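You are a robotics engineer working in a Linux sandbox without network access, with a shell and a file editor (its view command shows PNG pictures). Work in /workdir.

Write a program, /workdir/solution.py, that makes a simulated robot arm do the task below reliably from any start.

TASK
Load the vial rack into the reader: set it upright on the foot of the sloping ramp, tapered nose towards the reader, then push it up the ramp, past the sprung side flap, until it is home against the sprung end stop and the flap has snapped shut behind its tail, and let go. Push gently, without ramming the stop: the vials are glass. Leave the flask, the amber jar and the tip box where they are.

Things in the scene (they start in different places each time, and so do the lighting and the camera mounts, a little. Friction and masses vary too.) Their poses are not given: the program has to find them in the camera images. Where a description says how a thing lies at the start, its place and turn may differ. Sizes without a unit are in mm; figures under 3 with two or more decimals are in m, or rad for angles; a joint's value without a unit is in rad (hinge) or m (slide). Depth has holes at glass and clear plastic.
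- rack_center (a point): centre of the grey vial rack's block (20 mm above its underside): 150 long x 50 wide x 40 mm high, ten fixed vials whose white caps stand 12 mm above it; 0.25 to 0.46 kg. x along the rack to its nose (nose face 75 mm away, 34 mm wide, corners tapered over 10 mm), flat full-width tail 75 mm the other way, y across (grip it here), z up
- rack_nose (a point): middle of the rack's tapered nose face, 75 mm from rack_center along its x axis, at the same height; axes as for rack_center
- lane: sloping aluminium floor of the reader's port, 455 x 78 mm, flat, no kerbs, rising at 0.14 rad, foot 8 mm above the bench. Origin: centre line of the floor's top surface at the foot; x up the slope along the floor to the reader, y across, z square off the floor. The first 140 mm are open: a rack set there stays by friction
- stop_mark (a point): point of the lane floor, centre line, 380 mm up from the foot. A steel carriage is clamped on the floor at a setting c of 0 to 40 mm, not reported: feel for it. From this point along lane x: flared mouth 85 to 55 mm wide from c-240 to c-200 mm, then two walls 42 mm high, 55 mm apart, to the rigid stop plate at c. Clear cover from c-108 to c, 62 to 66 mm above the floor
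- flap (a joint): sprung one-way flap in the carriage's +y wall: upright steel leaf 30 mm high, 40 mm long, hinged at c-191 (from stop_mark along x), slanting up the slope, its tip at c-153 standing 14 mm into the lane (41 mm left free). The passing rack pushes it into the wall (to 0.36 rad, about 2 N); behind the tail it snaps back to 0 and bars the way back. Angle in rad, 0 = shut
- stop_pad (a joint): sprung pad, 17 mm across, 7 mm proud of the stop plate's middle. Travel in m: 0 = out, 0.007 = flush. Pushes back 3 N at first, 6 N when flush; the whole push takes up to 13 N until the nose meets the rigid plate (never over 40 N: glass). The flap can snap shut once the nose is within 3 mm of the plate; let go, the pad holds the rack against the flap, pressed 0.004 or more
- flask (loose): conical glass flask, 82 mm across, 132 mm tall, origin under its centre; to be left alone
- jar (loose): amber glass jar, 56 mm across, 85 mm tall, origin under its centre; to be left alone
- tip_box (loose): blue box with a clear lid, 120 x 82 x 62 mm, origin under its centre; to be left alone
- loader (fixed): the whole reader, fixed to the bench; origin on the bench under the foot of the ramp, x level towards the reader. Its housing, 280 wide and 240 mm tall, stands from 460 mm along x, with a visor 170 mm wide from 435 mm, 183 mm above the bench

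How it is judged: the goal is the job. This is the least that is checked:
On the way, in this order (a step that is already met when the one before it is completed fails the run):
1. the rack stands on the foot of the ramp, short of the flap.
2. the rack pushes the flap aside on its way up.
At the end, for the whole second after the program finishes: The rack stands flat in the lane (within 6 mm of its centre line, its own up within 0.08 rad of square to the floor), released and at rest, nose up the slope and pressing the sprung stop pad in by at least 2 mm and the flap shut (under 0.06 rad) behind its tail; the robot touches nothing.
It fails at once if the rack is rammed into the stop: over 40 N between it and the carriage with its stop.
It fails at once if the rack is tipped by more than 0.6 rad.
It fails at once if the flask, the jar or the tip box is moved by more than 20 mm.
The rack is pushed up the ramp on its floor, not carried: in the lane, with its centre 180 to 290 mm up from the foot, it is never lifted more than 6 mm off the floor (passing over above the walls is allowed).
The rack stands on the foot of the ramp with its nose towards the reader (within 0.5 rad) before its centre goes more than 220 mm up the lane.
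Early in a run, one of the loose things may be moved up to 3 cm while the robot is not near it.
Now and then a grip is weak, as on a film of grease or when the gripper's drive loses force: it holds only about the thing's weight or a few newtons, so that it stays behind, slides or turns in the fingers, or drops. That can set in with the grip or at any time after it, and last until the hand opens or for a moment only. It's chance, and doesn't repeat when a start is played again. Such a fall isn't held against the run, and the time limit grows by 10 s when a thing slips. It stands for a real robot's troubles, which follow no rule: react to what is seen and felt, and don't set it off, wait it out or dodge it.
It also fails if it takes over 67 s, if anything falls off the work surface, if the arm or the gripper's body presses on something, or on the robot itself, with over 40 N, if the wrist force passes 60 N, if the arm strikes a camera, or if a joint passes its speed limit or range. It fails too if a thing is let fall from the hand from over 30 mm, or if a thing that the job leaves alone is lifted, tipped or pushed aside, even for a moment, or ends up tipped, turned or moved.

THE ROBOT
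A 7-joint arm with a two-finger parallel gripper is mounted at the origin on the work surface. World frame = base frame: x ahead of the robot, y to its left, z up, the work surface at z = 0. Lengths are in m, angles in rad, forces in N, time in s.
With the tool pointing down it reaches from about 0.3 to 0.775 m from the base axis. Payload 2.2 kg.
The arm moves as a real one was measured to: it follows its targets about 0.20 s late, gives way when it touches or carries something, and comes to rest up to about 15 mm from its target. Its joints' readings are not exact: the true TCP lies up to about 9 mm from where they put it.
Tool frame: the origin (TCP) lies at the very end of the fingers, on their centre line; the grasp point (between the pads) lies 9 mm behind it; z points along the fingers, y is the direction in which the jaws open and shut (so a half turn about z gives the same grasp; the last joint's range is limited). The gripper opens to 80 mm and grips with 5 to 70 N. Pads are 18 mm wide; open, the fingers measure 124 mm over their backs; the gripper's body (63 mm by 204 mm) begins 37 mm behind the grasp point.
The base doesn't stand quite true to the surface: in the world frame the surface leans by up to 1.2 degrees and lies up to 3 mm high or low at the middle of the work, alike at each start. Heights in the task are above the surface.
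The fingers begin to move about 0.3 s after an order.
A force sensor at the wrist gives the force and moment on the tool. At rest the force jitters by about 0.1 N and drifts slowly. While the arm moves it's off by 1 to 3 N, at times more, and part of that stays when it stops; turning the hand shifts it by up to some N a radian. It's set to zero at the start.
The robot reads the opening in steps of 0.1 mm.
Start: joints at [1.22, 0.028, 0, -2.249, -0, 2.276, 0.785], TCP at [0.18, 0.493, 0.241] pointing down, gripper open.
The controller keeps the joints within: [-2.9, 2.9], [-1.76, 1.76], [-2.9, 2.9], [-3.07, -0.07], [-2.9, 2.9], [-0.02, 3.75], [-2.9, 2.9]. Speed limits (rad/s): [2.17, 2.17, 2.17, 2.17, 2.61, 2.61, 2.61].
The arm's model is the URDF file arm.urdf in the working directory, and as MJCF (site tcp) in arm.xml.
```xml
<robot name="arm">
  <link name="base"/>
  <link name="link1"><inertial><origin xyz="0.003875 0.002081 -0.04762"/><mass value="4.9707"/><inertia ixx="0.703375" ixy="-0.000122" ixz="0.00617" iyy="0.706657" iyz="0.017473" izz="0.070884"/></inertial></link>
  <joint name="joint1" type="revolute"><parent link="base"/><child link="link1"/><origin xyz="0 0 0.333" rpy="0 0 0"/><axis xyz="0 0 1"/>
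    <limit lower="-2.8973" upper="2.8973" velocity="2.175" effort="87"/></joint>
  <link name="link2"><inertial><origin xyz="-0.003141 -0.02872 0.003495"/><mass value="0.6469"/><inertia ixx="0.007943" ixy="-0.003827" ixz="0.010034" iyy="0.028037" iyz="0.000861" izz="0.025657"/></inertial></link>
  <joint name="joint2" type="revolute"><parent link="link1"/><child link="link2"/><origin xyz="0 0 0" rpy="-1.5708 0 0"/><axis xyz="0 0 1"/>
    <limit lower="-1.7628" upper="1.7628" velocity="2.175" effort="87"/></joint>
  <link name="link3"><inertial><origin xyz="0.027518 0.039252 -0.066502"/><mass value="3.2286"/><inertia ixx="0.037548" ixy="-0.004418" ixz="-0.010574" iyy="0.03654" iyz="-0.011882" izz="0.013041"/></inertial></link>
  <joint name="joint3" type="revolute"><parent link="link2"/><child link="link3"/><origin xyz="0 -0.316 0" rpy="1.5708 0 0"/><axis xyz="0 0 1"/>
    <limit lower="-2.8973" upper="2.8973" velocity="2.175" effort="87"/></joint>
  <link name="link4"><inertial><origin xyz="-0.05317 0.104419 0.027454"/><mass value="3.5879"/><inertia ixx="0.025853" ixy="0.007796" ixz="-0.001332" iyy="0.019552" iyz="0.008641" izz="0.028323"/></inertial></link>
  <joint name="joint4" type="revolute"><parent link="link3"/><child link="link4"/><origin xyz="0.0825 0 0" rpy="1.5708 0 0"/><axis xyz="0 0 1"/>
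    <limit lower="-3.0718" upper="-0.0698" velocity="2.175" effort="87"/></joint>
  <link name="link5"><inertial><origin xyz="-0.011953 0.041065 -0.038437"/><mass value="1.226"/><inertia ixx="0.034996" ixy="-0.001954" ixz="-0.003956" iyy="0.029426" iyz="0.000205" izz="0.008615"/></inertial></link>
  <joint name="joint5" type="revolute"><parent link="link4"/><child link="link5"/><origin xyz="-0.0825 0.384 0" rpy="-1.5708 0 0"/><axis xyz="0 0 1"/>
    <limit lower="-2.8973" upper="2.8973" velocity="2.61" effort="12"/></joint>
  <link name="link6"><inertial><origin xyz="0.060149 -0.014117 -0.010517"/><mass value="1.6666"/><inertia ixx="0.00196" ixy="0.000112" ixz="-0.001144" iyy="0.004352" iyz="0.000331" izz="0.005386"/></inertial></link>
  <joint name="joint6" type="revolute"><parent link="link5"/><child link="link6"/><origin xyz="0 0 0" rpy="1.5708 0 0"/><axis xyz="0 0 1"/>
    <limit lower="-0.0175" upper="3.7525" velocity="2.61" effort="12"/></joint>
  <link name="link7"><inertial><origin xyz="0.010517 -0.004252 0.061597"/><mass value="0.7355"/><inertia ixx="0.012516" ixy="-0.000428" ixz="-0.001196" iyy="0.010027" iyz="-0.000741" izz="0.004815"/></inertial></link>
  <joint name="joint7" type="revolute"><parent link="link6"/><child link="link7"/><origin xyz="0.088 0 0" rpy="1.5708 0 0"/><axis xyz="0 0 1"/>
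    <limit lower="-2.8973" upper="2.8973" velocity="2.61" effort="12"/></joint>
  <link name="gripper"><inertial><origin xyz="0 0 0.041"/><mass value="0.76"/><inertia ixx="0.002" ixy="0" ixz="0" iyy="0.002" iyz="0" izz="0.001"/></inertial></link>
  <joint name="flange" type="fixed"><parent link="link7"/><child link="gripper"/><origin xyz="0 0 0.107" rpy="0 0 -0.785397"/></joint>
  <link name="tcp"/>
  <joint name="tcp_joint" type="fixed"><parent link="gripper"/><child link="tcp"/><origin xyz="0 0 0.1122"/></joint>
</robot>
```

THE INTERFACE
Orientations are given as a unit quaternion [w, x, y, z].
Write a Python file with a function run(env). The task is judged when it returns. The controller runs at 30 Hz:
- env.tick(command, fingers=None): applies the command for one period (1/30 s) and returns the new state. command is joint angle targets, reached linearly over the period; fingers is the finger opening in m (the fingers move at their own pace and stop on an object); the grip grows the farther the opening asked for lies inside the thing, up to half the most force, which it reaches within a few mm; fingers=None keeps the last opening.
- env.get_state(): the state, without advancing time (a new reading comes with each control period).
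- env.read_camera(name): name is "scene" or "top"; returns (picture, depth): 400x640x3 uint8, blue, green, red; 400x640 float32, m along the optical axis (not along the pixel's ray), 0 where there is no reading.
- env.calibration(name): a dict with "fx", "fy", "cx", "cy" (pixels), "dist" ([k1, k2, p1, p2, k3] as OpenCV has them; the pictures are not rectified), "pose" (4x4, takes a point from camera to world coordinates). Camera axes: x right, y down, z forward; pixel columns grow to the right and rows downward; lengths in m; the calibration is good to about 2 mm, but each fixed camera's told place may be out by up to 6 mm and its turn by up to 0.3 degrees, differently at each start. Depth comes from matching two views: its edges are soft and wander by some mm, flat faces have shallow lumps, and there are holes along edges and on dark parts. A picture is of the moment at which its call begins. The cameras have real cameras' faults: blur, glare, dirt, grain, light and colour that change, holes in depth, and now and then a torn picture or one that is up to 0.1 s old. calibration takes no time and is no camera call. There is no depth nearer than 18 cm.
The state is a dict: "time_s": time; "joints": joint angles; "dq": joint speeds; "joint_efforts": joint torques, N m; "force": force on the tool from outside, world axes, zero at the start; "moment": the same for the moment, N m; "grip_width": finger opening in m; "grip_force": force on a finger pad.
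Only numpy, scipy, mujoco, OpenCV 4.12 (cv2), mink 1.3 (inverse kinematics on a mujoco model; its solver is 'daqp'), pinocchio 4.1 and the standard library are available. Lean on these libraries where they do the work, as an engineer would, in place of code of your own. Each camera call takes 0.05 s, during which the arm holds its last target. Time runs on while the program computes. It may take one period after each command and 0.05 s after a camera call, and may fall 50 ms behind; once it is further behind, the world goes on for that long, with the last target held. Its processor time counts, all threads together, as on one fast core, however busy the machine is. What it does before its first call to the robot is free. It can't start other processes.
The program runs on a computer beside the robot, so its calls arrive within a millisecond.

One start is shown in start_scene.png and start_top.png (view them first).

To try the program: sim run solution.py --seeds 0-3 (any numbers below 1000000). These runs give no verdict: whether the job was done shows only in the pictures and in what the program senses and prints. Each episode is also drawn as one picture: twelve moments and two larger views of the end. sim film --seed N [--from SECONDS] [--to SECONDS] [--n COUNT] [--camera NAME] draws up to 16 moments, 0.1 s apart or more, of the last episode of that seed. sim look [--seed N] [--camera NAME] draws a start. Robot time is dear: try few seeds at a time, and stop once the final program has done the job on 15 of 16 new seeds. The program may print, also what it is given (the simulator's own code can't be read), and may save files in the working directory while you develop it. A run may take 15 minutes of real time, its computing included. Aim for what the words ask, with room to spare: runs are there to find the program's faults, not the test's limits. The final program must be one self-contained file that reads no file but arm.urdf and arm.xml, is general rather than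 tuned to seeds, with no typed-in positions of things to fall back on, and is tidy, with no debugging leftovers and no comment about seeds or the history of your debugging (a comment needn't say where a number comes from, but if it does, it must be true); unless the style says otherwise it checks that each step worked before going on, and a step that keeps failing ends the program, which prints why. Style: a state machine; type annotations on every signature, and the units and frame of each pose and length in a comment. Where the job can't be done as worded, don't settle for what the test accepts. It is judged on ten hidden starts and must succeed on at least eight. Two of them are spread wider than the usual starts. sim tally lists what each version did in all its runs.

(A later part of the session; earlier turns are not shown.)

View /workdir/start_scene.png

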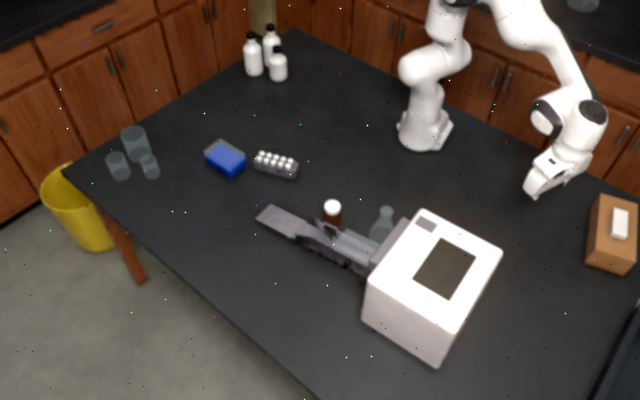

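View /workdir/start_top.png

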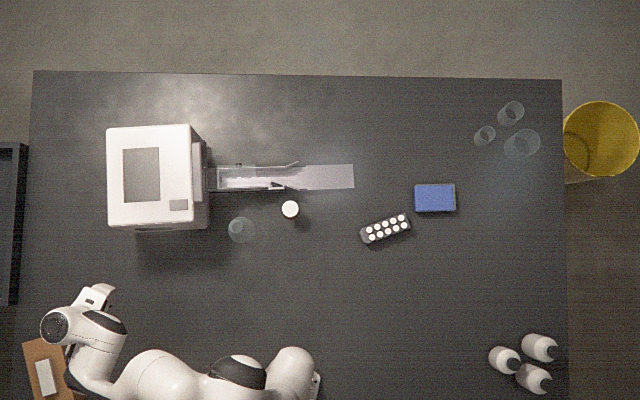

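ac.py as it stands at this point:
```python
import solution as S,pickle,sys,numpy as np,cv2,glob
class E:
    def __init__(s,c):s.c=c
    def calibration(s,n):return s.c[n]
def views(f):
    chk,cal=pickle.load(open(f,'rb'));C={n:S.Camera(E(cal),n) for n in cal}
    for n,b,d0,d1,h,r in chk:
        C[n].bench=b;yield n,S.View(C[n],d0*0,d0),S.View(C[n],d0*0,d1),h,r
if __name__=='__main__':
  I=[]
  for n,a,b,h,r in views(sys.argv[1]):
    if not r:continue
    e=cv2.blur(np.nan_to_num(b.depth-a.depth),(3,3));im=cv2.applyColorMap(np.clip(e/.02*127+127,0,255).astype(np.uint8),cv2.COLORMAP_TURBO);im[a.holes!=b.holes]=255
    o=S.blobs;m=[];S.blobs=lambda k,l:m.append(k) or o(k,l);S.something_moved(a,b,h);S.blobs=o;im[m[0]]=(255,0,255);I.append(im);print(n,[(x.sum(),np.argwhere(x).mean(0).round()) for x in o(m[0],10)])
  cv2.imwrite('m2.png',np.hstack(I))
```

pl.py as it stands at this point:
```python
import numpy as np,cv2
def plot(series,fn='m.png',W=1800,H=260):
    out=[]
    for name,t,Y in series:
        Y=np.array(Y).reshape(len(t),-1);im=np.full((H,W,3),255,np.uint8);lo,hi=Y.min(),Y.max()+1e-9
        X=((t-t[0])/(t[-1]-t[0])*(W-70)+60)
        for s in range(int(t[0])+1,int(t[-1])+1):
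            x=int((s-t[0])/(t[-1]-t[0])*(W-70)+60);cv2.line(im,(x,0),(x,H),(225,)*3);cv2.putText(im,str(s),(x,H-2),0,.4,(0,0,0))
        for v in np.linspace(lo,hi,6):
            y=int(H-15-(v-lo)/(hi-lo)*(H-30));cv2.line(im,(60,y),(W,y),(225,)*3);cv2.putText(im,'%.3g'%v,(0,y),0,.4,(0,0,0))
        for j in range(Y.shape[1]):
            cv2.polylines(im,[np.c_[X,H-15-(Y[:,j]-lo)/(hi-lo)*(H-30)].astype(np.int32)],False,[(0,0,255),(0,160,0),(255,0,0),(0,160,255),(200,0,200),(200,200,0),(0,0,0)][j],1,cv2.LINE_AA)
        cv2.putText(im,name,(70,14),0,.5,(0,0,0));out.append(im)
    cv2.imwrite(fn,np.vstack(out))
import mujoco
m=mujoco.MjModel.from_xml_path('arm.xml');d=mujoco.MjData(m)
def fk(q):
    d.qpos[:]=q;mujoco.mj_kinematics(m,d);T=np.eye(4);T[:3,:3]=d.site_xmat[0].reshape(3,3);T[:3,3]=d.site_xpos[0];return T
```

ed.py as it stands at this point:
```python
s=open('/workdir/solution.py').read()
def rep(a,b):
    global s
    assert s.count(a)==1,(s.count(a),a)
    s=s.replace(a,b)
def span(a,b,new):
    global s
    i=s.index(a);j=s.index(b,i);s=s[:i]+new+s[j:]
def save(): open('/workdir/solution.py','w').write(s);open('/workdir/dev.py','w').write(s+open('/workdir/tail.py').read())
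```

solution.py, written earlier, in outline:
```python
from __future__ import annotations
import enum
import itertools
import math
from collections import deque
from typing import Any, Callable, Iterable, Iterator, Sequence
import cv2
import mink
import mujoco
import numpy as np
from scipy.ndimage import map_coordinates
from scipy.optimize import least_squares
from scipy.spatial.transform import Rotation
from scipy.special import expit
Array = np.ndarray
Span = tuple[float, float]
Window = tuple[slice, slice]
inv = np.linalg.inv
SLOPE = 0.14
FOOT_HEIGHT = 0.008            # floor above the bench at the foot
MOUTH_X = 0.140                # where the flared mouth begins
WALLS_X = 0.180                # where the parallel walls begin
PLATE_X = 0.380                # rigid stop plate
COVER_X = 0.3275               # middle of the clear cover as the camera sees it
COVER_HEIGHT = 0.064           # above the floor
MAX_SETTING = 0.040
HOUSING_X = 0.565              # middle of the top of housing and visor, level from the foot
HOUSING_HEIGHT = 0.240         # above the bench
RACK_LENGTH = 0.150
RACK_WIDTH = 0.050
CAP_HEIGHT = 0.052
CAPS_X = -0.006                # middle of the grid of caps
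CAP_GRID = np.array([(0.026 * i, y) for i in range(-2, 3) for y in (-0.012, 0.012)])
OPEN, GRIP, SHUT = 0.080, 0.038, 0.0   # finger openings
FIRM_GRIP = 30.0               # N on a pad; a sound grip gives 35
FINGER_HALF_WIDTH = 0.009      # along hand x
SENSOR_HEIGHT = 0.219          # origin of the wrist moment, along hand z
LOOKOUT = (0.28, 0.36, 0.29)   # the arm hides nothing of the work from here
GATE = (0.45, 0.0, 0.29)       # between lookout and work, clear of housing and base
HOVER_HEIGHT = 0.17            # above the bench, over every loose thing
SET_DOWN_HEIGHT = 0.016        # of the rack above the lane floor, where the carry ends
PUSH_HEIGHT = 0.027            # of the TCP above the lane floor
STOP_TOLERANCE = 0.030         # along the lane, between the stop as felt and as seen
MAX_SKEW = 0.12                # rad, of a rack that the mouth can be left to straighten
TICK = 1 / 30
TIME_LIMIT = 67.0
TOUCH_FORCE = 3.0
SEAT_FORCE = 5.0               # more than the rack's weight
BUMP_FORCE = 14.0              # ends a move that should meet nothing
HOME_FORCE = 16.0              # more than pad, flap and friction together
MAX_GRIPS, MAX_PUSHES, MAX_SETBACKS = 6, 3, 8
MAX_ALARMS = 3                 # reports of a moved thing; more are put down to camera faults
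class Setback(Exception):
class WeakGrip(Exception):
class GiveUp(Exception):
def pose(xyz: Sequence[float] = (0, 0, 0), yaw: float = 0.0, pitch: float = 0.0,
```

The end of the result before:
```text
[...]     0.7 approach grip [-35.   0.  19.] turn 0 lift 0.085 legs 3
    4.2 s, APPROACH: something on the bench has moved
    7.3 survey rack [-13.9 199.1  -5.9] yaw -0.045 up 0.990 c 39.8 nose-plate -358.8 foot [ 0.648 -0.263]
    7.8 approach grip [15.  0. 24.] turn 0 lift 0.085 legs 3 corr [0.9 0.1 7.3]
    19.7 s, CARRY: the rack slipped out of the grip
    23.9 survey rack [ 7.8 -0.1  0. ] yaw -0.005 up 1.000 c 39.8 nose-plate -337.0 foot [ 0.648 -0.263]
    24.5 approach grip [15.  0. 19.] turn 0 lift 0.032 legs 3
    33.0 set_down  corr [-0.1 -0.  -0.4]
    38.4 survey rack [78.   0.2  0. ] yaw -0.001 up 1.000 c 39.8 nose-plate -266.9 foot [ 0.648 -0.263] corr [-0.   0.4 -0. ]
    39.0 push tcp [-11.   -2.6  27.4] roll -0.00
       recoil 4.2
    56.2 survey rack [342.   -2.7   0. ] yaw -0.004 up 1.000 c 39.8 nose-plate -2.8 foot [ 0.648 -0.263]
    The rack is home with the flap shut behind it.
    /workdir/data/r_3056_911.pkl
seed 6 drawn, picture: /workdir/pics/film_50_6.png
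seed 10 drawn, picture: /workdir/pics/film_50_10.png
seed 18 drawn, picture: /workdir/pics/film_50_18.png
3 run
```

```bash
cd /workdir; cat > ab.py <<'E'
import solution as S,pickle,glob,re,numpy as np,os
from ac import E
from pl import fk
for f in sorted(glob.glob('data/r_*.pkl'),key=os.path.getmtime):
    D=pickle.load(open(f,'rb'));C=S.Camera(E(D['cal']),'top')
    P=[min(p,key=lambda v:abs(np.nanmedian(v[1][150:250,250:400])-1.89)) for p in D['pics']];C.bench=C.fit_bench(P[0][1])
    V=[S.View(C,*p) for p in (P[0],P[-1])];L=S.find_loader(V[0]);B=[S.find_bystanders(v,L) for v in V]
    xy=[np.array(re.findall(r'frame pos="(\S+) (\S+)',b),float) for b in B]
    mv=np.linalg.norm(xy[0][:,None]-xy[1],axis=2).min(1)*1e3
    W=L.lane@S.inv(D['lane']);H=[W@fk(l[2]['joints'])@S.pose(roll=np.pi) for l in D['log'][::2]]
    print(f[5:],len(xy[0]),len(xy[1]),'moved',mv.round(1),'gap(inflated) %.1f'%(1e3*S.clearance(B[1],S.HAND_BODY,H)),'to loader %.1f'%(1e3*S.clearance(L.geoms,S.HAND_BODY,H)))
E
python ab.py; awk 'length>120' solution.py; python -m pyflakes solution.py 2>&1|head; sed -n '/^# -* the arm/,$p' solution.py
```

```text
r_2750_761.pkl 3 3 moved [0.7 0.  0. ] gap(inflated) 25.0 to loader 22.2
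r_2728_1048.pkl 3 3 moved [2. 0. 0.] gap(inflated) 1.9 to loader 22.2
r_2754_969.pkl 3 3 moved [0.2 0.  0. ] gap(inflated) 8.5 to loader 22.3
r_2914_1055.pkl 3 3 moved [0.3 0.  0. ] gap(inflated) 21.9 to loader 22.1
r_3013_1085.pkl 3 3 moved [1.2 0.  0. ] gap(inflated) 7.4 to loader 22.8
r_2597_970.pkl 3 3 moved [0.2 0.  0. ] gap(inflated) 2.4 to loader 13.1
r_2785_973.pkl 3 3 moved [0. 0. 0.] gap(inflated) 36.6 to loader 22.3
r_2746_829.pkl 3 3 moved [0.5 0.  0. ] gap(inflated) 11.7 to loader 22.3
r_2895_1020.pkl 3 3 moved [1.4 0.  0. ] gap(inflated) 31.5 to loader 22.4
r_2832_832.pkl 3 3 moved [1.4 0.  0. ] gap(inflated) 18.3 to loader 18.3
r_2860_958.pkl 3 3 moved [2.5 0.  0. ] gap(inflated) 13.1 to loader 22.5
r_2987_865.pkl 3 3 moved [0.1 0.  0. ] gap(inflated) 6.0 to loader 13.4
r_3041_817.pkl 3 3 moved [1.6 0.  0. ] gap(inflated) 17.0 to loader 22.6
r_2619_966.pkl 3 3 moved [0.3 0.  0. ] gap(inflated) 21.8 to loader -22.6
r_2789_683.pkl 3 3 moved [0.2 0.  0. ] gap(inflated) 6.4 to loader 25.7
r_3044_1087.pkl 3 3 moved [1.5 0.  0. ] gap(inflated) 7.7 to loader 15.2
r_2706_922.pkl 3 3 moved [2.4 0.  0. ] gap(inflated) 10.6 to loader 28.0
r_2711_1040.pkl 3 3 moved [1.4 0.  0. ] gap(inflated) 14.2 to loader 28.5
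r_3056_911.pkl 3 3 moved [1.4 0.  0. ] gap(inflated) 8.6 to loader 28.1
# ---------------------------------------------------------------- the arm

class Arm:
    """Straight-line moves of the hand, with a joint servo against the arm's softness and friction.

    Poses are of the hand in the world frame; vectors are the same in the form of to_vector.
    """

    GAIN, INTEGRAL_GAIN = 1.2, 4.0               # 1, 1/s
    DAMPING = np.array([0.12] * 4 + [0.04] * 3)  # s
    MAX_INTEGRAL = 0.1                           # rad
    LEAD = 3                                     # ticks of the arm's lag made up by feed-forward
    LAG = 5                                      # ticks by which the readings then trail the reference
    JOINT_SPEED = 1.5                            # rad/s, cap on the reference
    HAND_TO_TOOL = pose(roll=math.pi)

    def __init__(self, env: Any) -> None:
        self.env = env
        self.state = env.get_state()
        self.model = mujoco.MjModel.from_xml_path("arm.xml")
        self.reading = mink.Configuration(self.model)
        self.solver = mink.Configuration(self.model)
        self.reach = mink.FrameTask("tcp", "site", 1.0, 1.0, lm_damping=1e-3)
        self.elbow_up = mink.PostureTask(self.model, np.array([1, 1, 30, 1, 1, 1, 1]) * 1e-3)
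        self.elbow_up.set_target(np.array(self.state["joints"]))
        self.fingers = OPEN  # m, opening asked for
        self.forces = deque([self.state["force"]], maxlen=3)
        self.relax()

    def relax(self) -> None:
        """Make the present posture the reference, which ends any pressing."""
        joints = np.array(self.state["joints"])
        self.solver.update(joints)
        self.history = deque([joints] * (self.LAG + 2), maxlen=self.LAG + 2)
        self.integral = np.zeros(7)
        self.command = joints
        self.vector = self.as_vector(self.hand())

    def hand(self) -> Array:
        """The hand's pose by the joint readings."""
        self.reading.update(np.array(self.state["joints"]))
        return self.reading.get_transform_frame_to_world("tcp", "site").as_matrix() @ self.HAND_TO_TOOL

    @staticmethod
    def neutral_yaw(hand: Array) -> float:
        """The hand's yaw (rad) that puts the last joint at mid range, at this pose's place."""
        return math.atan2(hand[1, 3], hand[0, 3]) + math.pi / 4

    @classmethod
    def as_vector(cls, hand: Array) -> Array:
        """The pose as a vector whose yaw the last joint can reach."""
        return to_vector(hand, cls.neutral_yaw(hand))

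    @classmethod
    def wrist_turn(cls, hand: Array) -> float:
        """About how far (rad) the last joint is from mid range at this pose."""
        return abs(cls.as_vector(hand)[3] - cls.neutral_yaw(hand))

    def force(self) -> Array:
        """Force on the tool (N, world axes), rid of single-reading spikes."""
        return np.median(self.forces, axis=0)

    def send(self) -> None:
        """One control period with the present joint command."""
        self.state = self.env.tick(self.command, self.fingers)
        self.forces.append(self.state["force"])

    def step(self, vector: Array) -> None:
        """One control period with this reference."""
        self.vector = vector
        self.reach.set_target(mink.SE3.from_matrix(from_vector(vector) @ self.HAND_TO_TOOL))
        for _ in range(2):
            self.solver.integrate_inplace(mink.solve_ik(self.solver, [self.reach, self.elbow_up], 1.0, "daqp"), 1.0)
        advance = self.solver.q - self.history[-1]
        advance /= max(1.0, abs(advance).max() / (self.JOINT_SPEED * TICK))
        self.history.append(self.history[-1] + advance)
        error = self.history[1] - self.state["joints"]
        speed_error = (self.history[1] - self.history[0]) / TICK - self.state["dq"]
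        self.integral = np.clip(self.integral + self.INTEGRAL_GAIN * TICK * error,
                                -self.MAX_INTEGRAL, self.MAX_INTEGRAL)
        command = (self.history[-1] + self.LEAD * advance + self.GAIN * error + self.integral
                   + self.DAMPING * speed_error)
        self.command = np.clip(command, self.model.jnt_range[:, 0] + 0.03, self.model.jnt_range[:, 1] - 0.03)
        self.send()

    def pause(self, seconds: float) -> Array:
        """Keep the last joint command for a while; the mean force (N, world axes) over that time."""
        forces = []
        for _ in range(round(seconds / TICK)):
            self.send()
            forces.append(self.force())
        return np.mean(forces, axis=0)

    def hold(self, seconds: float) -> Iterator[float]:
        """Servo on the reference for some time, giving way if that presses on something; yields the time."""
        start_force = self.force()
        for time in np.arange(0, seconds, TICK):
            self.step(self.vector)
            if np.linalg.norm(self.force() - start_force) > BUMP_FORCE / 2:
                self.relax()
                start_force = self.force()
            yield time

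    def settle(self, tolerance: float = 0.002, seconds: float = 0.8) -> None:
        """Servo until the hand rests within tolerance (m) of the reference, or the time is up."""
        for _ in self.hold(seconds):
            if (np.linalg.norm(self.hand()[:3, 3] - self.vector[:3]) < tolerance
                    and abs(np.array(self.state["dq"])).max() < 0.03):
                return

    def set_fingers(self, opening: float) -> None:
        """Move the fingers (m) and wait until they arrive or stop on something."""
        self.fingers = opening
        widths: deque[float] = deque(maxlen=4)
        for time in self.hold(2.0):
            widths.append(self.state["grip_width"])
            if abs(widths[-1] - opening) < 0.002 or (time > 0.55 and np.ptp(widths) < 3e-4):
                return

    def move(self, corners: Sequence[Array], speed: float | Sequence[float], overlap: float = 0.25,
             limit: float = BUMP_FORCE, watch: Callable[[], None] | None = None) -> None:
        """Go through the corner poses at up to speed (m/s, one for all legs or one for each).

        Each leg starts overlap (s) before the last one ends. A change of force beyond limit (N)
        is a setback. watch is called at every tick.
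        """
        vectors = np.array([self.vector] + [self.as_vector(corner) for corner in corners])
        legs, speed = np.diff(vectors, axis=0), np.asarray(speed)
        swing = np.diff(np.arctan2(vectors[:, 1], vectors[:, 0]))
        stretch = np.diff(np.hypot(vectors[:, 0], vectors[:, 1]))
        lengths = np.linalg.norm(legs[:, :3], axis=1)
        # Time at peak rate for the hand, base joint, last joint, reach and tilt; a minimum-jerk leg
        # takes 1.875 times that, and accelerates by at most 5.77 length / duration^2.
        at_peak = np.max([lengths / speed, abs(swing) / 1.15, abs(swing - legs[:, 3]) / 1.4,
                          abs(stretch) / 0.3, abs(legs[:, 4:]).max(1) / 0.4], axis=0)
        durations = np.maximum(1.875 * at_peak, np.sqrt(5.77 * lengths / (0.2 + 1.5 * speed))).clip(0.3)
        ends = np.cumsum(durations) - overlap * np.arange(len(legs))
        start_force = self.force()
        for time in np.arange(TICK, ends.max() + TICK, TICK):
            phase = np.clip(1 - (ends - time) / durations, 0, 1)
            self.step(vectors[0] + (phase ** 3 * (10 - 15 * phase + 6 * phase ** 2)) @ legs)
            if np.linalg.norm(self.force() - start_force) > limit:
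                self.relax()
                raise Setback("the hand met something on its way")
            if watch:
                watch()

    def follow(self, path: Iterable[Array], stop: Callable[[Array], bool], rest_force: Array) -> bool:
        """Take one pose per tick until stop(force less rest_force; N, world axes) holds; whether it did."""
        for hand in path:
            self.step(self.as_vector(hand))
            if stop(self.force() - rest_force):
                return True
        return False

    def feel(self, direction: Array, distance: float, speed: float, force: float) -> Array | None:
        """Creep (m, m/s) along a unit direction (world) until force (N) resists; the pose there or None."""
        rest_force = self.pause(0.15)
        start = from_vector(self.vector)
        path = (pose(direction * travel) @ start for travel in np.arange(0, distance, speed * TICK))
        if not self.follow(path, lambda felt: -felt @ direction > force, rest_force):
            return None
        self.relax()
        return self.hand()


# ---------------------------------------------------------------- planning

def first_clear(options: Iterable[Any], gap: Callable[[Any], float], wanted: float, what: str) -> Any:
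    """The first option whose gap (m) reaches wanted (m), or else the one with the widest gap."""
    tried = []
    for option in options:
        tried.append((gap(option), option))
        if tried[-1][0] >= wanted:
            return option
    widest, option = max(tried, key=lambda entry: entry[0])
    if widest < -SPARE / 1000:
        raise GiveUp(f"there is no room to {what}")
    return option


def between(corners: Sequence[Array], count: int) -> list[Array]:
    """Hand poses along the arm's legs between corner poses (bench), count per leg."""
    vectors = [Arm.as_vector(corner) for corner in corners]
    return [from_vector(v) for a, b in zip(vectors, vectors[1:]) for v in np.linspace(a, b, count)]


def plan_grip(rack: Array, loader: Loader, bystanders: str) -> tuple[Array, Array]:
    """For the rack (bench), a grip (hand in the rack frame) and a place on the ramp's foot (bench)."""
    turn = min((0.0, math.pi),
               key=lambda yaw: max(Arm.wrist_turn(at @ pose(yaw=yaw)) for at in (rack, loader.lane)))

    def gap(option: tuple[Array, Array]) -> float:
        grip, place = option
        return min(clearance(bystanders, OPEN_HAND, [rack @ grip, place @ grip]),
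                   clearance(loader.geoms, OPEN_HAND, [rack @ grip]) + 0.003)

    # In m, best first: the TCP along rack x, the rack's centre along lane x, the TCP along rack z.
    choices = itertools.product((-0.003, 0.015, -0.020, 0.030, -0.035),
                                (0.078, 0.078 + loader.setting / 2, 0.066), (0.019, 0.024, 0.028))
    options = ((pose((along, 0, height), turn), loader.lane @ pose((x, 0, 0))) for along, x, height in choices)
    return first_clear(options, gap, 0.006, "grip the rack")


def plan_route(rack: Array, grip: Array, place: Array, loader: Loader, bystanders: str) -> list[Array]:
    """Hand poses (bench) that lift the rack (bench), held by grip (rack), to just over its place (bench).

    Routes that are low and enter the lane from behind come first: a rack dropped there is least
    likely to fall over.
    """
    over_place = place @ pose((0, 0, SET_DOWN_HEIGHT))

    def route(lift: float, y: float, x: float) -> list[Array]:
        entry = [over_place @ pose((x, side, 0)) for side in ((y, 0) if y else (0,))]
        level = [raised(at, max(lift, rack[2, 3] + 0.02)) for at in (rack, *entry)]
        return [at @ grip for at in (*level, over_place)]

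    def gap(corners: list[Array]) -> float:
        hands = between(corners[:2], 20) + between(corners[1:], 6)
        return min(clearance(bystanders + loader.geoms, placed(inv(grip), RACK_HULL), hands),
                   clearance(bystanders, HAND_BODY, hands[:-6]))

    # In m, best first: the underside above the bench, and a corner (lane y, x) counted from the place.
    side = math.copysign(1, (inv(loader.lane) @ rack)[1, 3])
    choices = itertools.product((0.030, 0.040, 0.060, 0.085, 0.110, 0.155),
                                (0, 0.07 * side, 0.14 * side), (-0.07, -0.035, 0, -0.11))
    return first_clear(itertools.starmap(route, choices), gap, 0.012, "carry the rack")


def push_path(rack: Array, loader: Loader, rolls: Span, turn: float) -> list[Array]:
    """Hand poses (lane), one per tick, that push the rack (lane) with shut fingers to beyond the stop.

    The hand starts upright behind the tail. As the walls take the rack it leans back, so that the
    finger tips alone bear on the tail, and keeps to the side away from the flap. It is turned (rad)
    about its own axis, and rolled about lane x by rolls (rad): before the mouth, between the walls.
    """
    tail_x, tail_y, _ = apply(rack, (-RACK_LENGTH / 2, 0, 0))
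    entering, home = (loader.pusher_x(nose_x) for nose_x in (WALLS_X, PLATE_X))
    guided = (entering, entering + 0.07)
    mouth = (MOUTH_X + loader.setting - 0.04, WALLS_X + loader.setting - 0.01)
    x, speed, path = tail_x - FINGER_HALF_WIDTH - 0.024, 0.0, []
    while x < home + STOP_TOLERANCE:
        roll = np.interp(x, mouth, rolls)
        y = np.interp(x, guided, (tail_y, -0.003 + 0.018 * roll))
        path.append(pose((x, y, PUSH_HEIGHT), 0, np.interp(x, guided, (SLOPE, -0.08)), roll) @ pose(yaw=turn))
        speed = min(speed + 0.004, np.interp(x, (home - 0.042, home - 0.024), (0.05, 0.016)))  # m/s
        x += speed * TICK
    return path


def plan_push(rack: Array, loader: Loader, bystanders: str) -> list[Array]:
    """The push path (lane) for the rack (lane), rolled no more than the things beside the lane require."""
    turn = min((0.0, math.pi), key=lambda yaw: Arm.wrist_turn(loader.lane @ pose(yaw=yaw)))
    rolls = (0.0, 0.1, -0.1, 0.2, -0.2, 0.3, -0.3)
    paths = (push_path(rack, loader, (before, within), turn) for within in rolls for before in rolls
             if before * within >= 0)
    return first_clear(paths, lambda path: clearance(bystanders, HAND_BODY, (loader.lane @ p for p in path[::5])),
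                       0.008, "push the rack")


# ---------------------------------------------------------------- the job
< truncated lines 281-318 >
...= self.pushes = self.setbacks = self.alarms = 0

    def run(self) -> None:
        """Step through the states until the job is done."""
        steps = {State.SURVEY: self.survey, State.APPROACH: self.approach, State.GRASP: self.grasp,
                 State.CARRY: self.carry, State.REGRIP: self.regrip, State.SET_DOWN: self.set_down,
                 State.PUSH: self.push, State.CHECK_FLAP: self.check_flap, State.LET_GO: self.let_go,
                 State.WITHDRAW: self.withdraw}
        state = State.SURVEY
        while state is not State.DONE:
            try:
                state = steps[state]()
            except Setback as setback:
                print(f"{self.arm.state['time_s']:.1f} s, {state.name}: {setback}")
                self.setbacks += 1
                if self.setbacks > MAX_SETBACKS:
                    raise GiveUp(f"{state.name} keeps failing: {setback}") from setback
                state = State.SURVEY if state is State.SURVEY else State.LET_GO

    def lane(self) -> Array:
        """The lane frame in the world frame."""
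        return self.to_world @ self.loader.lane

    def up(self) -> Array:
        """The bench's unit normal, world."""
        return self.to_world[:3, 2]

    def hover(self, hand: Array) -> Array:
        """The pose (world) at hovering height over a hand pose (world)."""
        return self.to_world @ raised(inv(self.to_world) @ hand, HOVER_HEIGHT)

    def fly_to(self, hand: Array) -> None:
        """From the lookout, over everything and straight down to a hand pose (world)."""
        gate = pose(GATE, (self.arm.vector[3] + Arm.as_vector(hand)[3]) / 2)
        self.arm.move([gate, self.hover(hand), hand], (0.6, 0.6, 0.25), overlap=0.5)

    def locate(self, top: View, scene: View) -> None:
        """Find the loader, and tie the bench frame to the world by the mean of both cameras."""
        self.loader = find_loader(top)
        rack = find_rack(top, self.loader)
        mismatch = rack_mismatch(scene, self.loader, rack)
        shift = minimise(lambda xy: mismatch(pose((*xy, 0)) @ rack), (0.002, 0.002), loss="soft_l1", f_scale=0.005)
        if np.linalg.norm(shift) > 0.03:
            shift = np.zeros(2)
        benches = [to_vector(camera.bench, 0.0) for camera in (self.top, self.scene)]
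        self.to_world = from_vector(np.mean(benches, axis=0)) @ pose((*shift / 2, 0))
        self.located = True

    def calibrate_lane(self, rack: Array, hand: Array) -> None:
        """Correct the arm's error across the lane from the rack (lane) that the hand (world) set there.

        The jaws had the rack centred, so any offset between the two is the arm's and the cameras'.
        """
        error = (inv(self.lane()) @ hand)[1, 3] - (rack @ self.grip)[1, 3]
        if abs(error) < 0.025 and abs(heading(rack)) < MAX_SKEW:
            self.to_world = pose(self.lane()[:3, 1] * error) @ self.to_world
            self.lane_calibrated = True

    def survey(self) -> State:
        """Look at everything, and decide from where the rack is what is left to do."""
        # The scene camera looks first, so that check_unmoved sees any move after the top camera's look.
        scene, top = self.views = [self.scene.look(), self.top.look()]
        if not self.located:
            self.locate(top, scene)
        self.bystanders = find_bystanders(top, self.loader)
        self.rack = find_rack(top, self.loader)
        rack = inv(self.loader.lane) @ self.rack
        x, y, z = rack[:3, 3]
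        standing = x > 0.04 and abs(y) < 0.03 and abs(z) < 0.003 and rack[2, 2] > 0.999
        if standing and self.released_at is not None:
            self.calibrate_lane(rack, self.released_at)
        self.released_at = None
        if standing and abs(x + RACK_LENGTH / 2 - PLATE_X - self.loader.setting) < 0.012:
            if self.latched:
                return State.DONE
            if self.arm.state["time_s"] > TIME_LIMIT - 12:
                raise GiveUp("the rack is at the stop, but there is no time left to make sure of the flap")
        self.latched = False
        in_carriage = abs(y) < 0.02 and x > MOUTH_X + self.loader.setting - 0.02
        lined_up = standing and abs(y) < 0.012 and abs(heading(rack)) < MAX_SKEW
        return State.PUSH if self.lane_calibrated and (lined_up or in_carriage) else State.APPROACH

    def check_unmoved(self) -> None:
        """A setback if the rack or anything else has moved since the survey."""
        if self.alarms >= MAX_ALARMS:
            return
        tcp = (inv(self.to_world) @ self.arm.hand())[:3, 3]
        if any(something_moved(view, view.camera.look(3), tcp) for view in self.views):
            self.alarms += 1
            raise Setback("something on the bench has moved")

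    def approach(self) -> State:
        """Come down over the rack and, the first time, take the height of its caps by touch."""
        self.grip, self.place = plan_grip(self.rack, self.loader, self.bystanders)
        self.route = plan_route(self.rack, self.grip, self.place, self.loader, self.bystanders)
        on_caps = self.to_world @ self.rack @ raised(self.grip, CAP_HEIGHT)
        self.arm.fingers = OPEN if self.height_calibrated else SHUT
        self.fly_to(on_caps @ pose((0, 0, 0.018)))
        if self.height_calibrated:
            return State.GRASP
        self.arm.settle(0.004)
        self.check_unmoved()
        touch = self.arm.feel(-on_caps[:3, 2], 0.034, 0.015, TOUCH_FORCE)
        if touch is None:
            raise Setback("the rack's caps were not felt")
        self.to_world = pose(self.up() * (inv(on_caps) @ touch)[2, 3]) @ self.to_world
        self.height_calibrated = True
        return State.GRASP

    def lower(self, hand: Array, speed: float = 0.06, watch: Callable[[], None] | None = None) -> bool:
        """Lower the hand (m/s) to a pose (world); whether it got there without landing on something."""
        try:
            self.arm.move([hand], speed, limit=2 * TOUCH_FORCE, watch=watch)
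        except Setback:
            return False
        return True

    def grasp(self) -> State:
        """Straddle the rack, stepping aside if a finger lands on it, and close the fingers."""
        hand = self.to_world @ self.rack @ self.grip
        clear = pose((0, 0, CAP_HEIGHT + 0.010 - self.grip[2, 3]))
        self.arm.move([hand @ clear], 0.1)
        self.arm.fingers = OPEN
        self.arm.settle(0.003, 0.3)
        self.check_unmoved()
        self.arm.set_fingers(OPEN)
        rest_moment, rest_force = np.array(self.arm.state["moment"]), self.arm.force()
        if not self.lower(hand):
            about_tcp = (self.arm.state["moment"] - rest_moment
                         + np.cross(hand[:3, 2] * SENSOR_HEIGHT, self.arm.force() - rest_force))
            towards_rack = math.copysign(0.011, about_tcp @ hand[:3, 0])  # m along hand y
            for aside in (towards_rack, -towards_rack):
                shifted = hand @ pose((0, aside, 0))
                self.arm.move([from_vector(self.arm.vector) @ pose((0, 0, 0.012)), shifted @ clear], 0.1)
                self.arm.settle()
                if self.lower(shifted):
                    self.to_world = pose(hand[:3, 1] * aside) @ self.to_world
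                    break
            else:
                raise Setback("the fingers did not get past the rack's top")
        return self.close_fingers()

    def close_fingers(self) -> State:
        """Grip the rack, and check by the opening that the fingers are on its sides."""
        self.grips += 1
        if self.grips > MAX_GRIPS:
            raise GiveUp(f"{MAX_GRIPS} grips did not get the rack to its place on the ramp")
        self.arm.settle(0.0015, 0.3)
        self.arm.set_fingers(GRIP)
        self.held_width = self.arm.state["grip_width"]
        if abs(self.held_width - RACK_WIDTH) > 0.004:
            raise Setback(f"the fingers closed to {1000 * self.held_width:.1f} mm, not on the rack's sides")
        return State.CARRY

    def check_held(self) -> None:
        """A setback if the fingers have closed in, as they do when the block slides out of them."""
        if self.arm.state["grip_width"] < self.held_width - 0.0025:
            raise Setback("the rack slipped out of the grip")

    def bench_below(self) -> Array:
        """The pose (bench) that the held rack would have if stood on the bench where it is."""
        rack = inv(self.to_world) @ from_vector(self.arm.vector) @ inv(self.grip)
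        return pose((*rack[:2, 3], 0), heading(rack))

    def watch_grip(self) -> None:
        """As check_held, and raise WeakGrip if the grip loses force where there is bare bench to stop on."""
        self.check_held()
        if self.arm.state["grip_force"] < FIRM_GRIP:
            below = self.bench_below()
            if clearance(self.bystanders + self.loader.geoms, RACK_HULL + placed(self.grip, OPEN_HAND), [below]) > 0:
                raise WeakGrip

    def carry(self) -> State:
        """Lift the rack and bring it low over the bench to the ramp, watching the grip."""
        lifted, *onwards = (self.to_world @ hand for hand in self.route)
        try:
            self.arm.move([lifted], 0.08, watch=self.watch_grip)
            self.arm.settle(0.004, 0.2)
            self.arm.move(onwards, 0.25, watch=self.watch_grip)
        except WeakGrip:
            print(f"{self.arm.state['time_s']:.1f} s, CARRY: the grip is losing force")
            return State.REGRIP
        self.arm.settle(0.0015)
        self.check_held()
        return State.SET_DOWN

    def regrip(self) -> State:
        """Stand the rack on the bench below before it drops, and take hold of it afresh."""
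        self.rack = self.bench_below()
        hand = self.to_world @ self.rack @ self.grip
        self.lower(hand, 0.1, self.check_held)  # ends early if the rack has slid down in the fingers
        self.check_held()
        self.arm.set_fingers(RACK_WIDTH + 0.015)
        self.route = plan_route(self.rack, self.grip, self.place, self.loader, self.bystanders)
        if not self.lower(hand):
            raise Setback("the fingers did not get down beside the rack")
        return self.close_fingers()

    def set_down(self) -> State:
        """Lower the rack until the floor carries it, and open the fingers."""
        lane = self.lane()
        touch = self.arm.feel(-lane[:3, 2], SET_DOWN_HEIGHT + 0.013, 0.018, SEAT_FORCE)
        self.arm.pause(0.1)
        self.check_held()
        if self.arm.state["grip_force"] > FIRM_GRIP:  # a weak grip slides on without much force
            if touch is None:
                raise Setback("the ramp was not felt under the rack")
            height_error = (inv(lane) @ touch)[2, 3] - self.grip[2, 3]
            if abs(height_error) < 0.004:  # any more means that the rack shifted in the fingers
                self.to_world = pose(self.up() * height_error) @ self.to_world
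        self.release()
        return State.WITHDRAW

    def release(self) -> None:
        """Open the fingers, noting where they were if the jaws still had the rack's block between them."""
        if abs(self.arm.state["grip_width"] - RACK_WIDTH) < 0.002:
            self.released_at = self.arm.hand()
        self.arm.set_fingers(OPEN)

    def push(self) -> State:
        """Push the tail up the lane with shut fingers until the nose is felt on the stop plate."""
        self.pushes += 1
        if self.pushes > MAX_PUSHES:
            raise GiveUp("the rack does not stay home behind the flap")
        lane = self.lane()
        path = [lane @ hand for hand in plan_push(inv(self.loader.lane) @ self.rack, self.loader, self.bystanders)]
        self.arm.fingers = SHUT
        self.fly_to(pose(self.up() * 0.042) @ path[0])
        self.arm.settle(0.003)
        self.arm.move([path[0]], 0.08, limit=2 * TOUCH_FORCE)
        self.arm.settle()

        def resisted(felt: Array) -> bool:
            along, across, up = felt @ lane[:3, :3]
            return -along > HOME_FORCE or math.hypot(across, up) > BUMP_FORCE

        stopped = self.arm.follow(path, resisted, self.arm.pause(0.15))
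        self.arm.pause(0.3)
        self.at_stop = self.arm.hand()
        self.arm.relax()
        short = self.loader.pusher_x(PLATE_X) - (inv(lane) @ self.at_stop)[0, 3]
        if not stopped or short > STOP_TOLERANCE:
            self.back_off(0.010)
            raise Setback(f"the push jammed {1000 * short:.0f} mm short" if stopped else "the stop was not felt")
        return State.CHECK_FLAP

    def back_off(self, distance: float) -> None:
        """Take the fingers down the lane to this distance (m) from where the push ended."""
        self.arm.move([pose(-distance * self.lane()[:3, 0]) @ self.at_stop], 0.04, limit=2 * HOME_FORCE)
        self.arm.settle()

    def check_flap(self) -> State:
        """Let the rack go and feel for it: a shut flap lets it back 3 mm, an open one 7 mm or more."""
        along = self.lane()[:3, 0]
        self.back_off(0.011)
        touch = self.arm.feel(along, 0.016, 0.012, TOUCH_FORCE)
        recoil = math.inf if touch is None else (self.at_stop - touch)[:3, 3] @ along
        self.back_off(0.011)
        self.latched = recoil < 0.006
        if not self.latched:
            raise Setback(f"the rack came back {1000 * recoil:.1f} mm, so the flap is not shut")
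        return State.WITHDRAW

    def let_go(self) -> State:
        """After a setback, put down whatever is still between the fingers."""
        if self.arm.fingers == GRIP:
            self.arm.settle(0.004, 0.4)
            if self.arm.state["grip_width"] > GRIP + 0.002:
                height = (inv(self.to_world) @ self.arm.hand())[2, 3]
                self.arm.feel(-self.up(), height - self.grip[2, 3] + 0.008, 0.03, SEAT_FORCE)
                # Fingers that open while they bear on the rack's top would roll it over.
                self.arm.move([pose(self.up() * 0.003) @ self.arm.hand()], 0.02)
            self.release()
        return State.WITHDRAW

    def withdraw(self) -> State:
        """Rise clear of everything and go to the lookout, unless the rack is home and time is short."""
        risen = self.hover(from_vector(self.arm.vector) @ pose((0, 0, 0.05)))
        if self.latched and self.arm.state["time_s"] > TIME_LIMIT - 6:
            self.arm.move([risen], 0.25)
            return State.DONE
        yaw = self.arm.vector[3]
        last_yaw = np.clip(yaw, *(Arm.neutral_yaw(pose(LOOKOUT)) + np.array([-1.5, 1.5])))
        self.arm.move([risen, pose(GATE, (yaw + last_yaw) / 2), pose(LOOKOUT, last_yaw)], (0.25, 0.6, 0.6),
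                      overlap=0.5)
        self.arm.settle(0.02)
        return State.SURVEY


def run(env: Any) -> None:
    """Do the job, or print why it could not be done."""
    cv2.setNumThreads(1)
    try:
        Job(env).run()
        print("The rack is home with the flap shut behind it.")
    except GiveUp as reason:
        print(f"Stopped: {reason}")
```

```bash
cd /workdir; cat > ab2.py <<'E'
import solution as S,pickle,numpy as np
from ac import E
from pl import fk
D=pickle.load(open('data/r_2619_966.pkl','rb'));C=S.Camera(E(D['cal']),'top');p=D['pics'][0][1];C.bench=C.fit_bench(p[1]);L=S.find_loader(S.View(C,*p))
W=L.lane@S.inv(D['lane']);H=[W@fk(l[2]['joints'])@S.pose(roll=np.pi) for l in D['log']]
g=np.array([S.clearance(L.geoms,S.HAND_BODY,[h]) for h in H])*1e3;i=g.argmin();print(D['log'][i][2]['time_s'],g[i-5:i+6].round(1),(S.inv(L.lane)@H[i])[:3,3])
E
python ab2.py; sed -n '/^class State/,/def run(self/p' solution.py; sed -n 36,92p solution.py
```

```text
40.5667 [ 22.8  22.8  22.7  22.7  22.6 -22.6  22.5  22.4  22.4  22.5  22.4] [ 0.23371605 -0.00315299  0.02112965]
class State(enum.Enum):
    SURVEY = enum.auto()
    APPROACH = enum.auto()
    GRASP = enum.auto()
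    CARRY = enum.auto()
    REGRIP = enum.auto()
    SET_DOWN = enum.auto()
    PUSH = enum.auto()
    CHECK_FLAP = enum.auto()
    LET_GO = enum.auto()
    WITHDRAW = enum.auto()
    DONE = enum.auto()


class Job:
    """The state machine. Each state's method does one step, checks it and returns the next state."""

    loader: Loader
    bystanders: str    # geoms, bench
    rack: Array        # bench
    to_world: Array    # the bench frame in the world frame, corrected as the job learns the arm's errors
    views: list[View]  # of the last survey
    grip: Array        # hand in the rack frame
    place: Array       # the rack's place on the ramp, bench
    route: list[Array]  # hand, bench
    at_stop: Array     # hand, world, with the nose on the plate

    def __init__(self, env: Any) -> None:
        self.arm = Arm(env)
        self.top, self.scene = Camera(env, "top"), Camera(env, "scene")
        self.located = False                   # the loader has been found
        self.released_at: Array | None = None  # hand, world, where it last set the rack on the ramp
        self.height_calibrated = False         # the arm's error in height is known
        self.lane_calibrated = False           # the arm's error across the lane is known
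        self.latched = False                   # the flap has been felt to hold the rack
        self.held_width = 0.0                  # m, opening at the start of the grip
        self.grips = self.pushes = self.setbacks = self.alarms = 0

    def run(self) -> None:
# The loader. Lengths along lane x, for a carriage setting of 0.
SLOPE = 0.14
FOOT_HEIGHT = 0.008            # floor above the bench at the foot
MOUTH_X = 0.140                # where the flared mouth begins
WALLS_X = 0.180                # where the parallel walls begin
PLATE_X = 0.380                # rigid stop plate
COVER_X = 0.3275               # middle of the clear cover as the camera sees it
COVER_HEIGHT = 0.064           # above the floor
MAX_SETTING = 0.040
HOUSING_X = 0.565              # middle of the top of housing and visor, level from the foot
HOUSING_HEIGHT = 0.240         # above the bench

# The rack, in the rack frame.
RACK_LENGTH = 0.150
RACK_WIDTH = 0.050
CAP_HEIGHT = 0.052
CAPS_X = -0.006                # middle of the grid of caps
CAP_GRID = np.array([(0.026 * i, y) for i in range(-2, 3) for y in (-0.012, 0.012)])

# The hand.
OPEN, GRIP, SHUT = 0.080, 0.038, 0.0   # finger openings
FIRM_GRIP = 30.0               # N on a pad; a sound grip gives 35
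FINGER_HALF_WIDTH = 0.009      # along hand x
SENSOR_HEIGHT = 0.219          # origin of the wrist moment, along hand z

# Where the hand travels. Points are of the TCP in the world frame.
LOOKOUT = (0.28, 0.36, 0.29)   # the arm hides nothing of the work from here
GATE = (0.45, 0.0, 0.29)       # between lookout and work, clear of housing and base
HOVER_HEIGHT = 0.17            # above the bench, over every loose thing
SET_DOWN_HEIGHT = 0.016        # of the rack above the lane floor, where the carry ends
PUSH_HEIGHT = 0.027            # of the TCP above the lane floor
STOP_TOLERANCE = 0.030         # along the lane, between the stop as felt and as seen
MAX_SKEW = 0.12                # rad, of a rack that the mouth can be left to straighten

TICK = 1 / 30
TIME_LIMIT = 67.0
TOUCH_FORCE = 3.0
SEAT_FORCE = 5.0               # more than the rack's weight
BUMP_FORCE = 14.0              # ends a move that should meet nothing
HOME_FORCE = 16.0              # more than pad, flap and friction together
MAX_GRIPS, MAX_PUSHES, MAX_SETBACKS = 6, 3, 8
MAX_ALARMS = 3                 # reports of a moved thing; more are put down to camera faults


class Setback(Exception):
    """A step did not work; the job backs away and looks again."""


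class WeakGrip(Exception):
    """The grip is losing force, but the rack is still between the fingers."""


class GiveUp(Exception):
    """The job cannot go on."""


# ---------------------------------------------------------------- geometry
```

```bash
cd /workdir; python - <<'E'
from ed import rep,span,save
span("    loader: Loader\n    bystanders","    def __init__(self, env: Any) -> None:\n        self.arm",'''    loader: Loader
    bystanders: str     # geoms, bench
    rack: Array         # bench
    to_world: Array     # the bench frame in the world frame, corrected as the job learns the arm's errors
    views: list[View]   # of the last survey
    grip: Array         # hand in the rack frame
    place: Array        # the rack's place on the ramp, bench
    route: list[Array]  # hand, bench
    at_stop: Array      # hand, world, with the nose on the plate

''')
rep('''                print(f"{self.arm.state['time_s']:.1f} s, {state.name}: {setback}")''','''                self.report(state, str(setback))''')
rep('''            print(f"{self.arm.state['time_s']:.1f} s, CARRY: the grip is losing force")''','''            self.report(State.CARRY, "the grip is losing force")''')
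rep('''    def lane(self) -> Array:''','''    def report(self, state: State, message: str) -> None:
        """Print what happened in a state, with the time."""
        print(f"{self.arm.state['time_s']:.1f} s, {state.name}: {message}")

    def lane(self) -> Array:''')
rep('''so the flap is not shut")
''','''so the flap is not shut")
        self.report(State.CHECK_FLAP, f"the flap holds the rack after {1000 * recoil:.1f} mm of recoil")
''')
rep("TICK = 1 / 30\nTIME_LIMIT = 67.0\nTOUCH_FORCE = 3.0\n","# Times (s), forces (N) and patience.\nTICK = 1 / 30\nTIME_LIMIT = 67.0\nTOUCH_FORCE = 3.0\n")
rep('''        if np.linalg.norm(shift) > 0.03:
''','''        if np.linalg.norm(shift) > 0.03:  # beyond the cameras' errors, so a failed fit
''')
save()
E
sim run solution.py --seeds 100-107
```

```text
seed 100: ran (39.41 s, 0.24 s of it while the program computed)
  peaks (forces smoothed over 0.04 s; joint_speed as a share of its limit): {'wrist_N': 19.65, 'joint_speed': 0.58}
  printed:
    34.6 s, CHECK_FLAP: the flap holds the rack after 4.0 mm of recoil
    The rack is home with the flap shut behind it.
seed 101: ran (46.27 s, 0.55 s of it while the program computed)
  peaks (forces smoothed over 0.04 s; joint_speed as a share of its limit): {'wrist_N': 19.92, 'joint_speed': 0.59}
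  printed:
    4.5 s, APPROACH: something on the bench has moved
    41.5 s, CHECK_FLAP: the flap holds the rack after 4.0 mm of recoil
    The rack is home with the flap shut behind it.
seed 102: ran (44.16 s, 0.54 s of it while the program computed)
  peaks (forces smoothed over 0.04 s; joint_speed as a share of its limit): {'wrist_N': 19.65, 'joint_speed': 0.59}
  printed:
    4.2 s, APPROACH: something on the bench has moved
    39.4 s, CHECK_FLAP: the flap holds the rack after 4.1 mm of recoil
    The rack is home with the flap shut behind it.
seed 103: ran (57.28 s, 0.76 s of it while the program computed)
  peaks (forces smoothed over 0.04 s; joint_speed as a share of its limit): {'wrist_N': 20.37, 'joint_speed': 0.63}
  printed:
    4.3 s, APPROACH: something on the bench has moved
    40.8 s, CHECK_FLAP: the rack came back 6.7 mm, so the flap is not shut
    52.9 s, CHECK_FLAP: the flap holds the rack after 4.1 mm of recoil
    The rack is home with the flap shut behind it.
seed 104: ran (37.06 s, 0.29 s of it while the program computed)
  peaks (forces smoothed over 0.04 s; joint_speed as a share of its limit): {'wrist_N': 20.39, 'joint_speed': 0.58}
  printed:
    32.4 s, CHECK_FLAP: the flap holds the rack after 5.6 mm of recoil
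    The rack is home with the flap shut behind it.
seed 105: ran (44.2 s, 0.32 s of it while the program computed)
  peaks (forces smoothed over 0.04 s; joint_speed as a share of its limit): {'wrist_N': 17.76, 'joint_speed': 0.58}
  printed:
    4.0 s, APPROACH: something on the bench has moved
    39.3 s, CHECK_FLAP: the flap holds the rack after 4.0 mm of recoil
    The rack is home with the flap shut behind it.
seed 106: ran (9.36 s, 0.47 s of it while the program computed)
  peaks (forces smoothed over 0.04 s; joint_speed as a share of its limit): {'wrist_N': 2.31, 'joint_speed': 0.59}
  printed:
    4.3 s, APPROACH: something on the bench has moved
    Stopped: there is no room to grip the rack
seed 107: ran (40.18 s, 0.22 s of it while the program computed)
  peaks (forces smoothed over 0.04 s; joint_speed as a share of its limit): {'wrist_N': 19.16, 'joint_speed': 0.6}
  printed:
    35.4 s, CHECK_FLAP: the flap holds the rack after 4.0 mm of recoil
    The rack is home with the flap shut behind it.
seed 100 drawn, picture: /workdir/pics/film_58_100.png
seed 101 drawn, picture: /workdir/pics/film_58_101.png
seed 102 drawn, picture: /workdir/pics/film_58_102.png
seed 103 drawn, picture: /workdir/pics/film_58_103.png
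seed 104 drawn, picture: /workdir/pics/film_58_104.png
seed 105 drawn, picture: /workdir/pics/film_58_105.png
seed 106 drawn, picture: /workdir/pics/film_58_106.png
seed 107 drawn, picture: /workdir/pics/film_58_107.png
8 run
```

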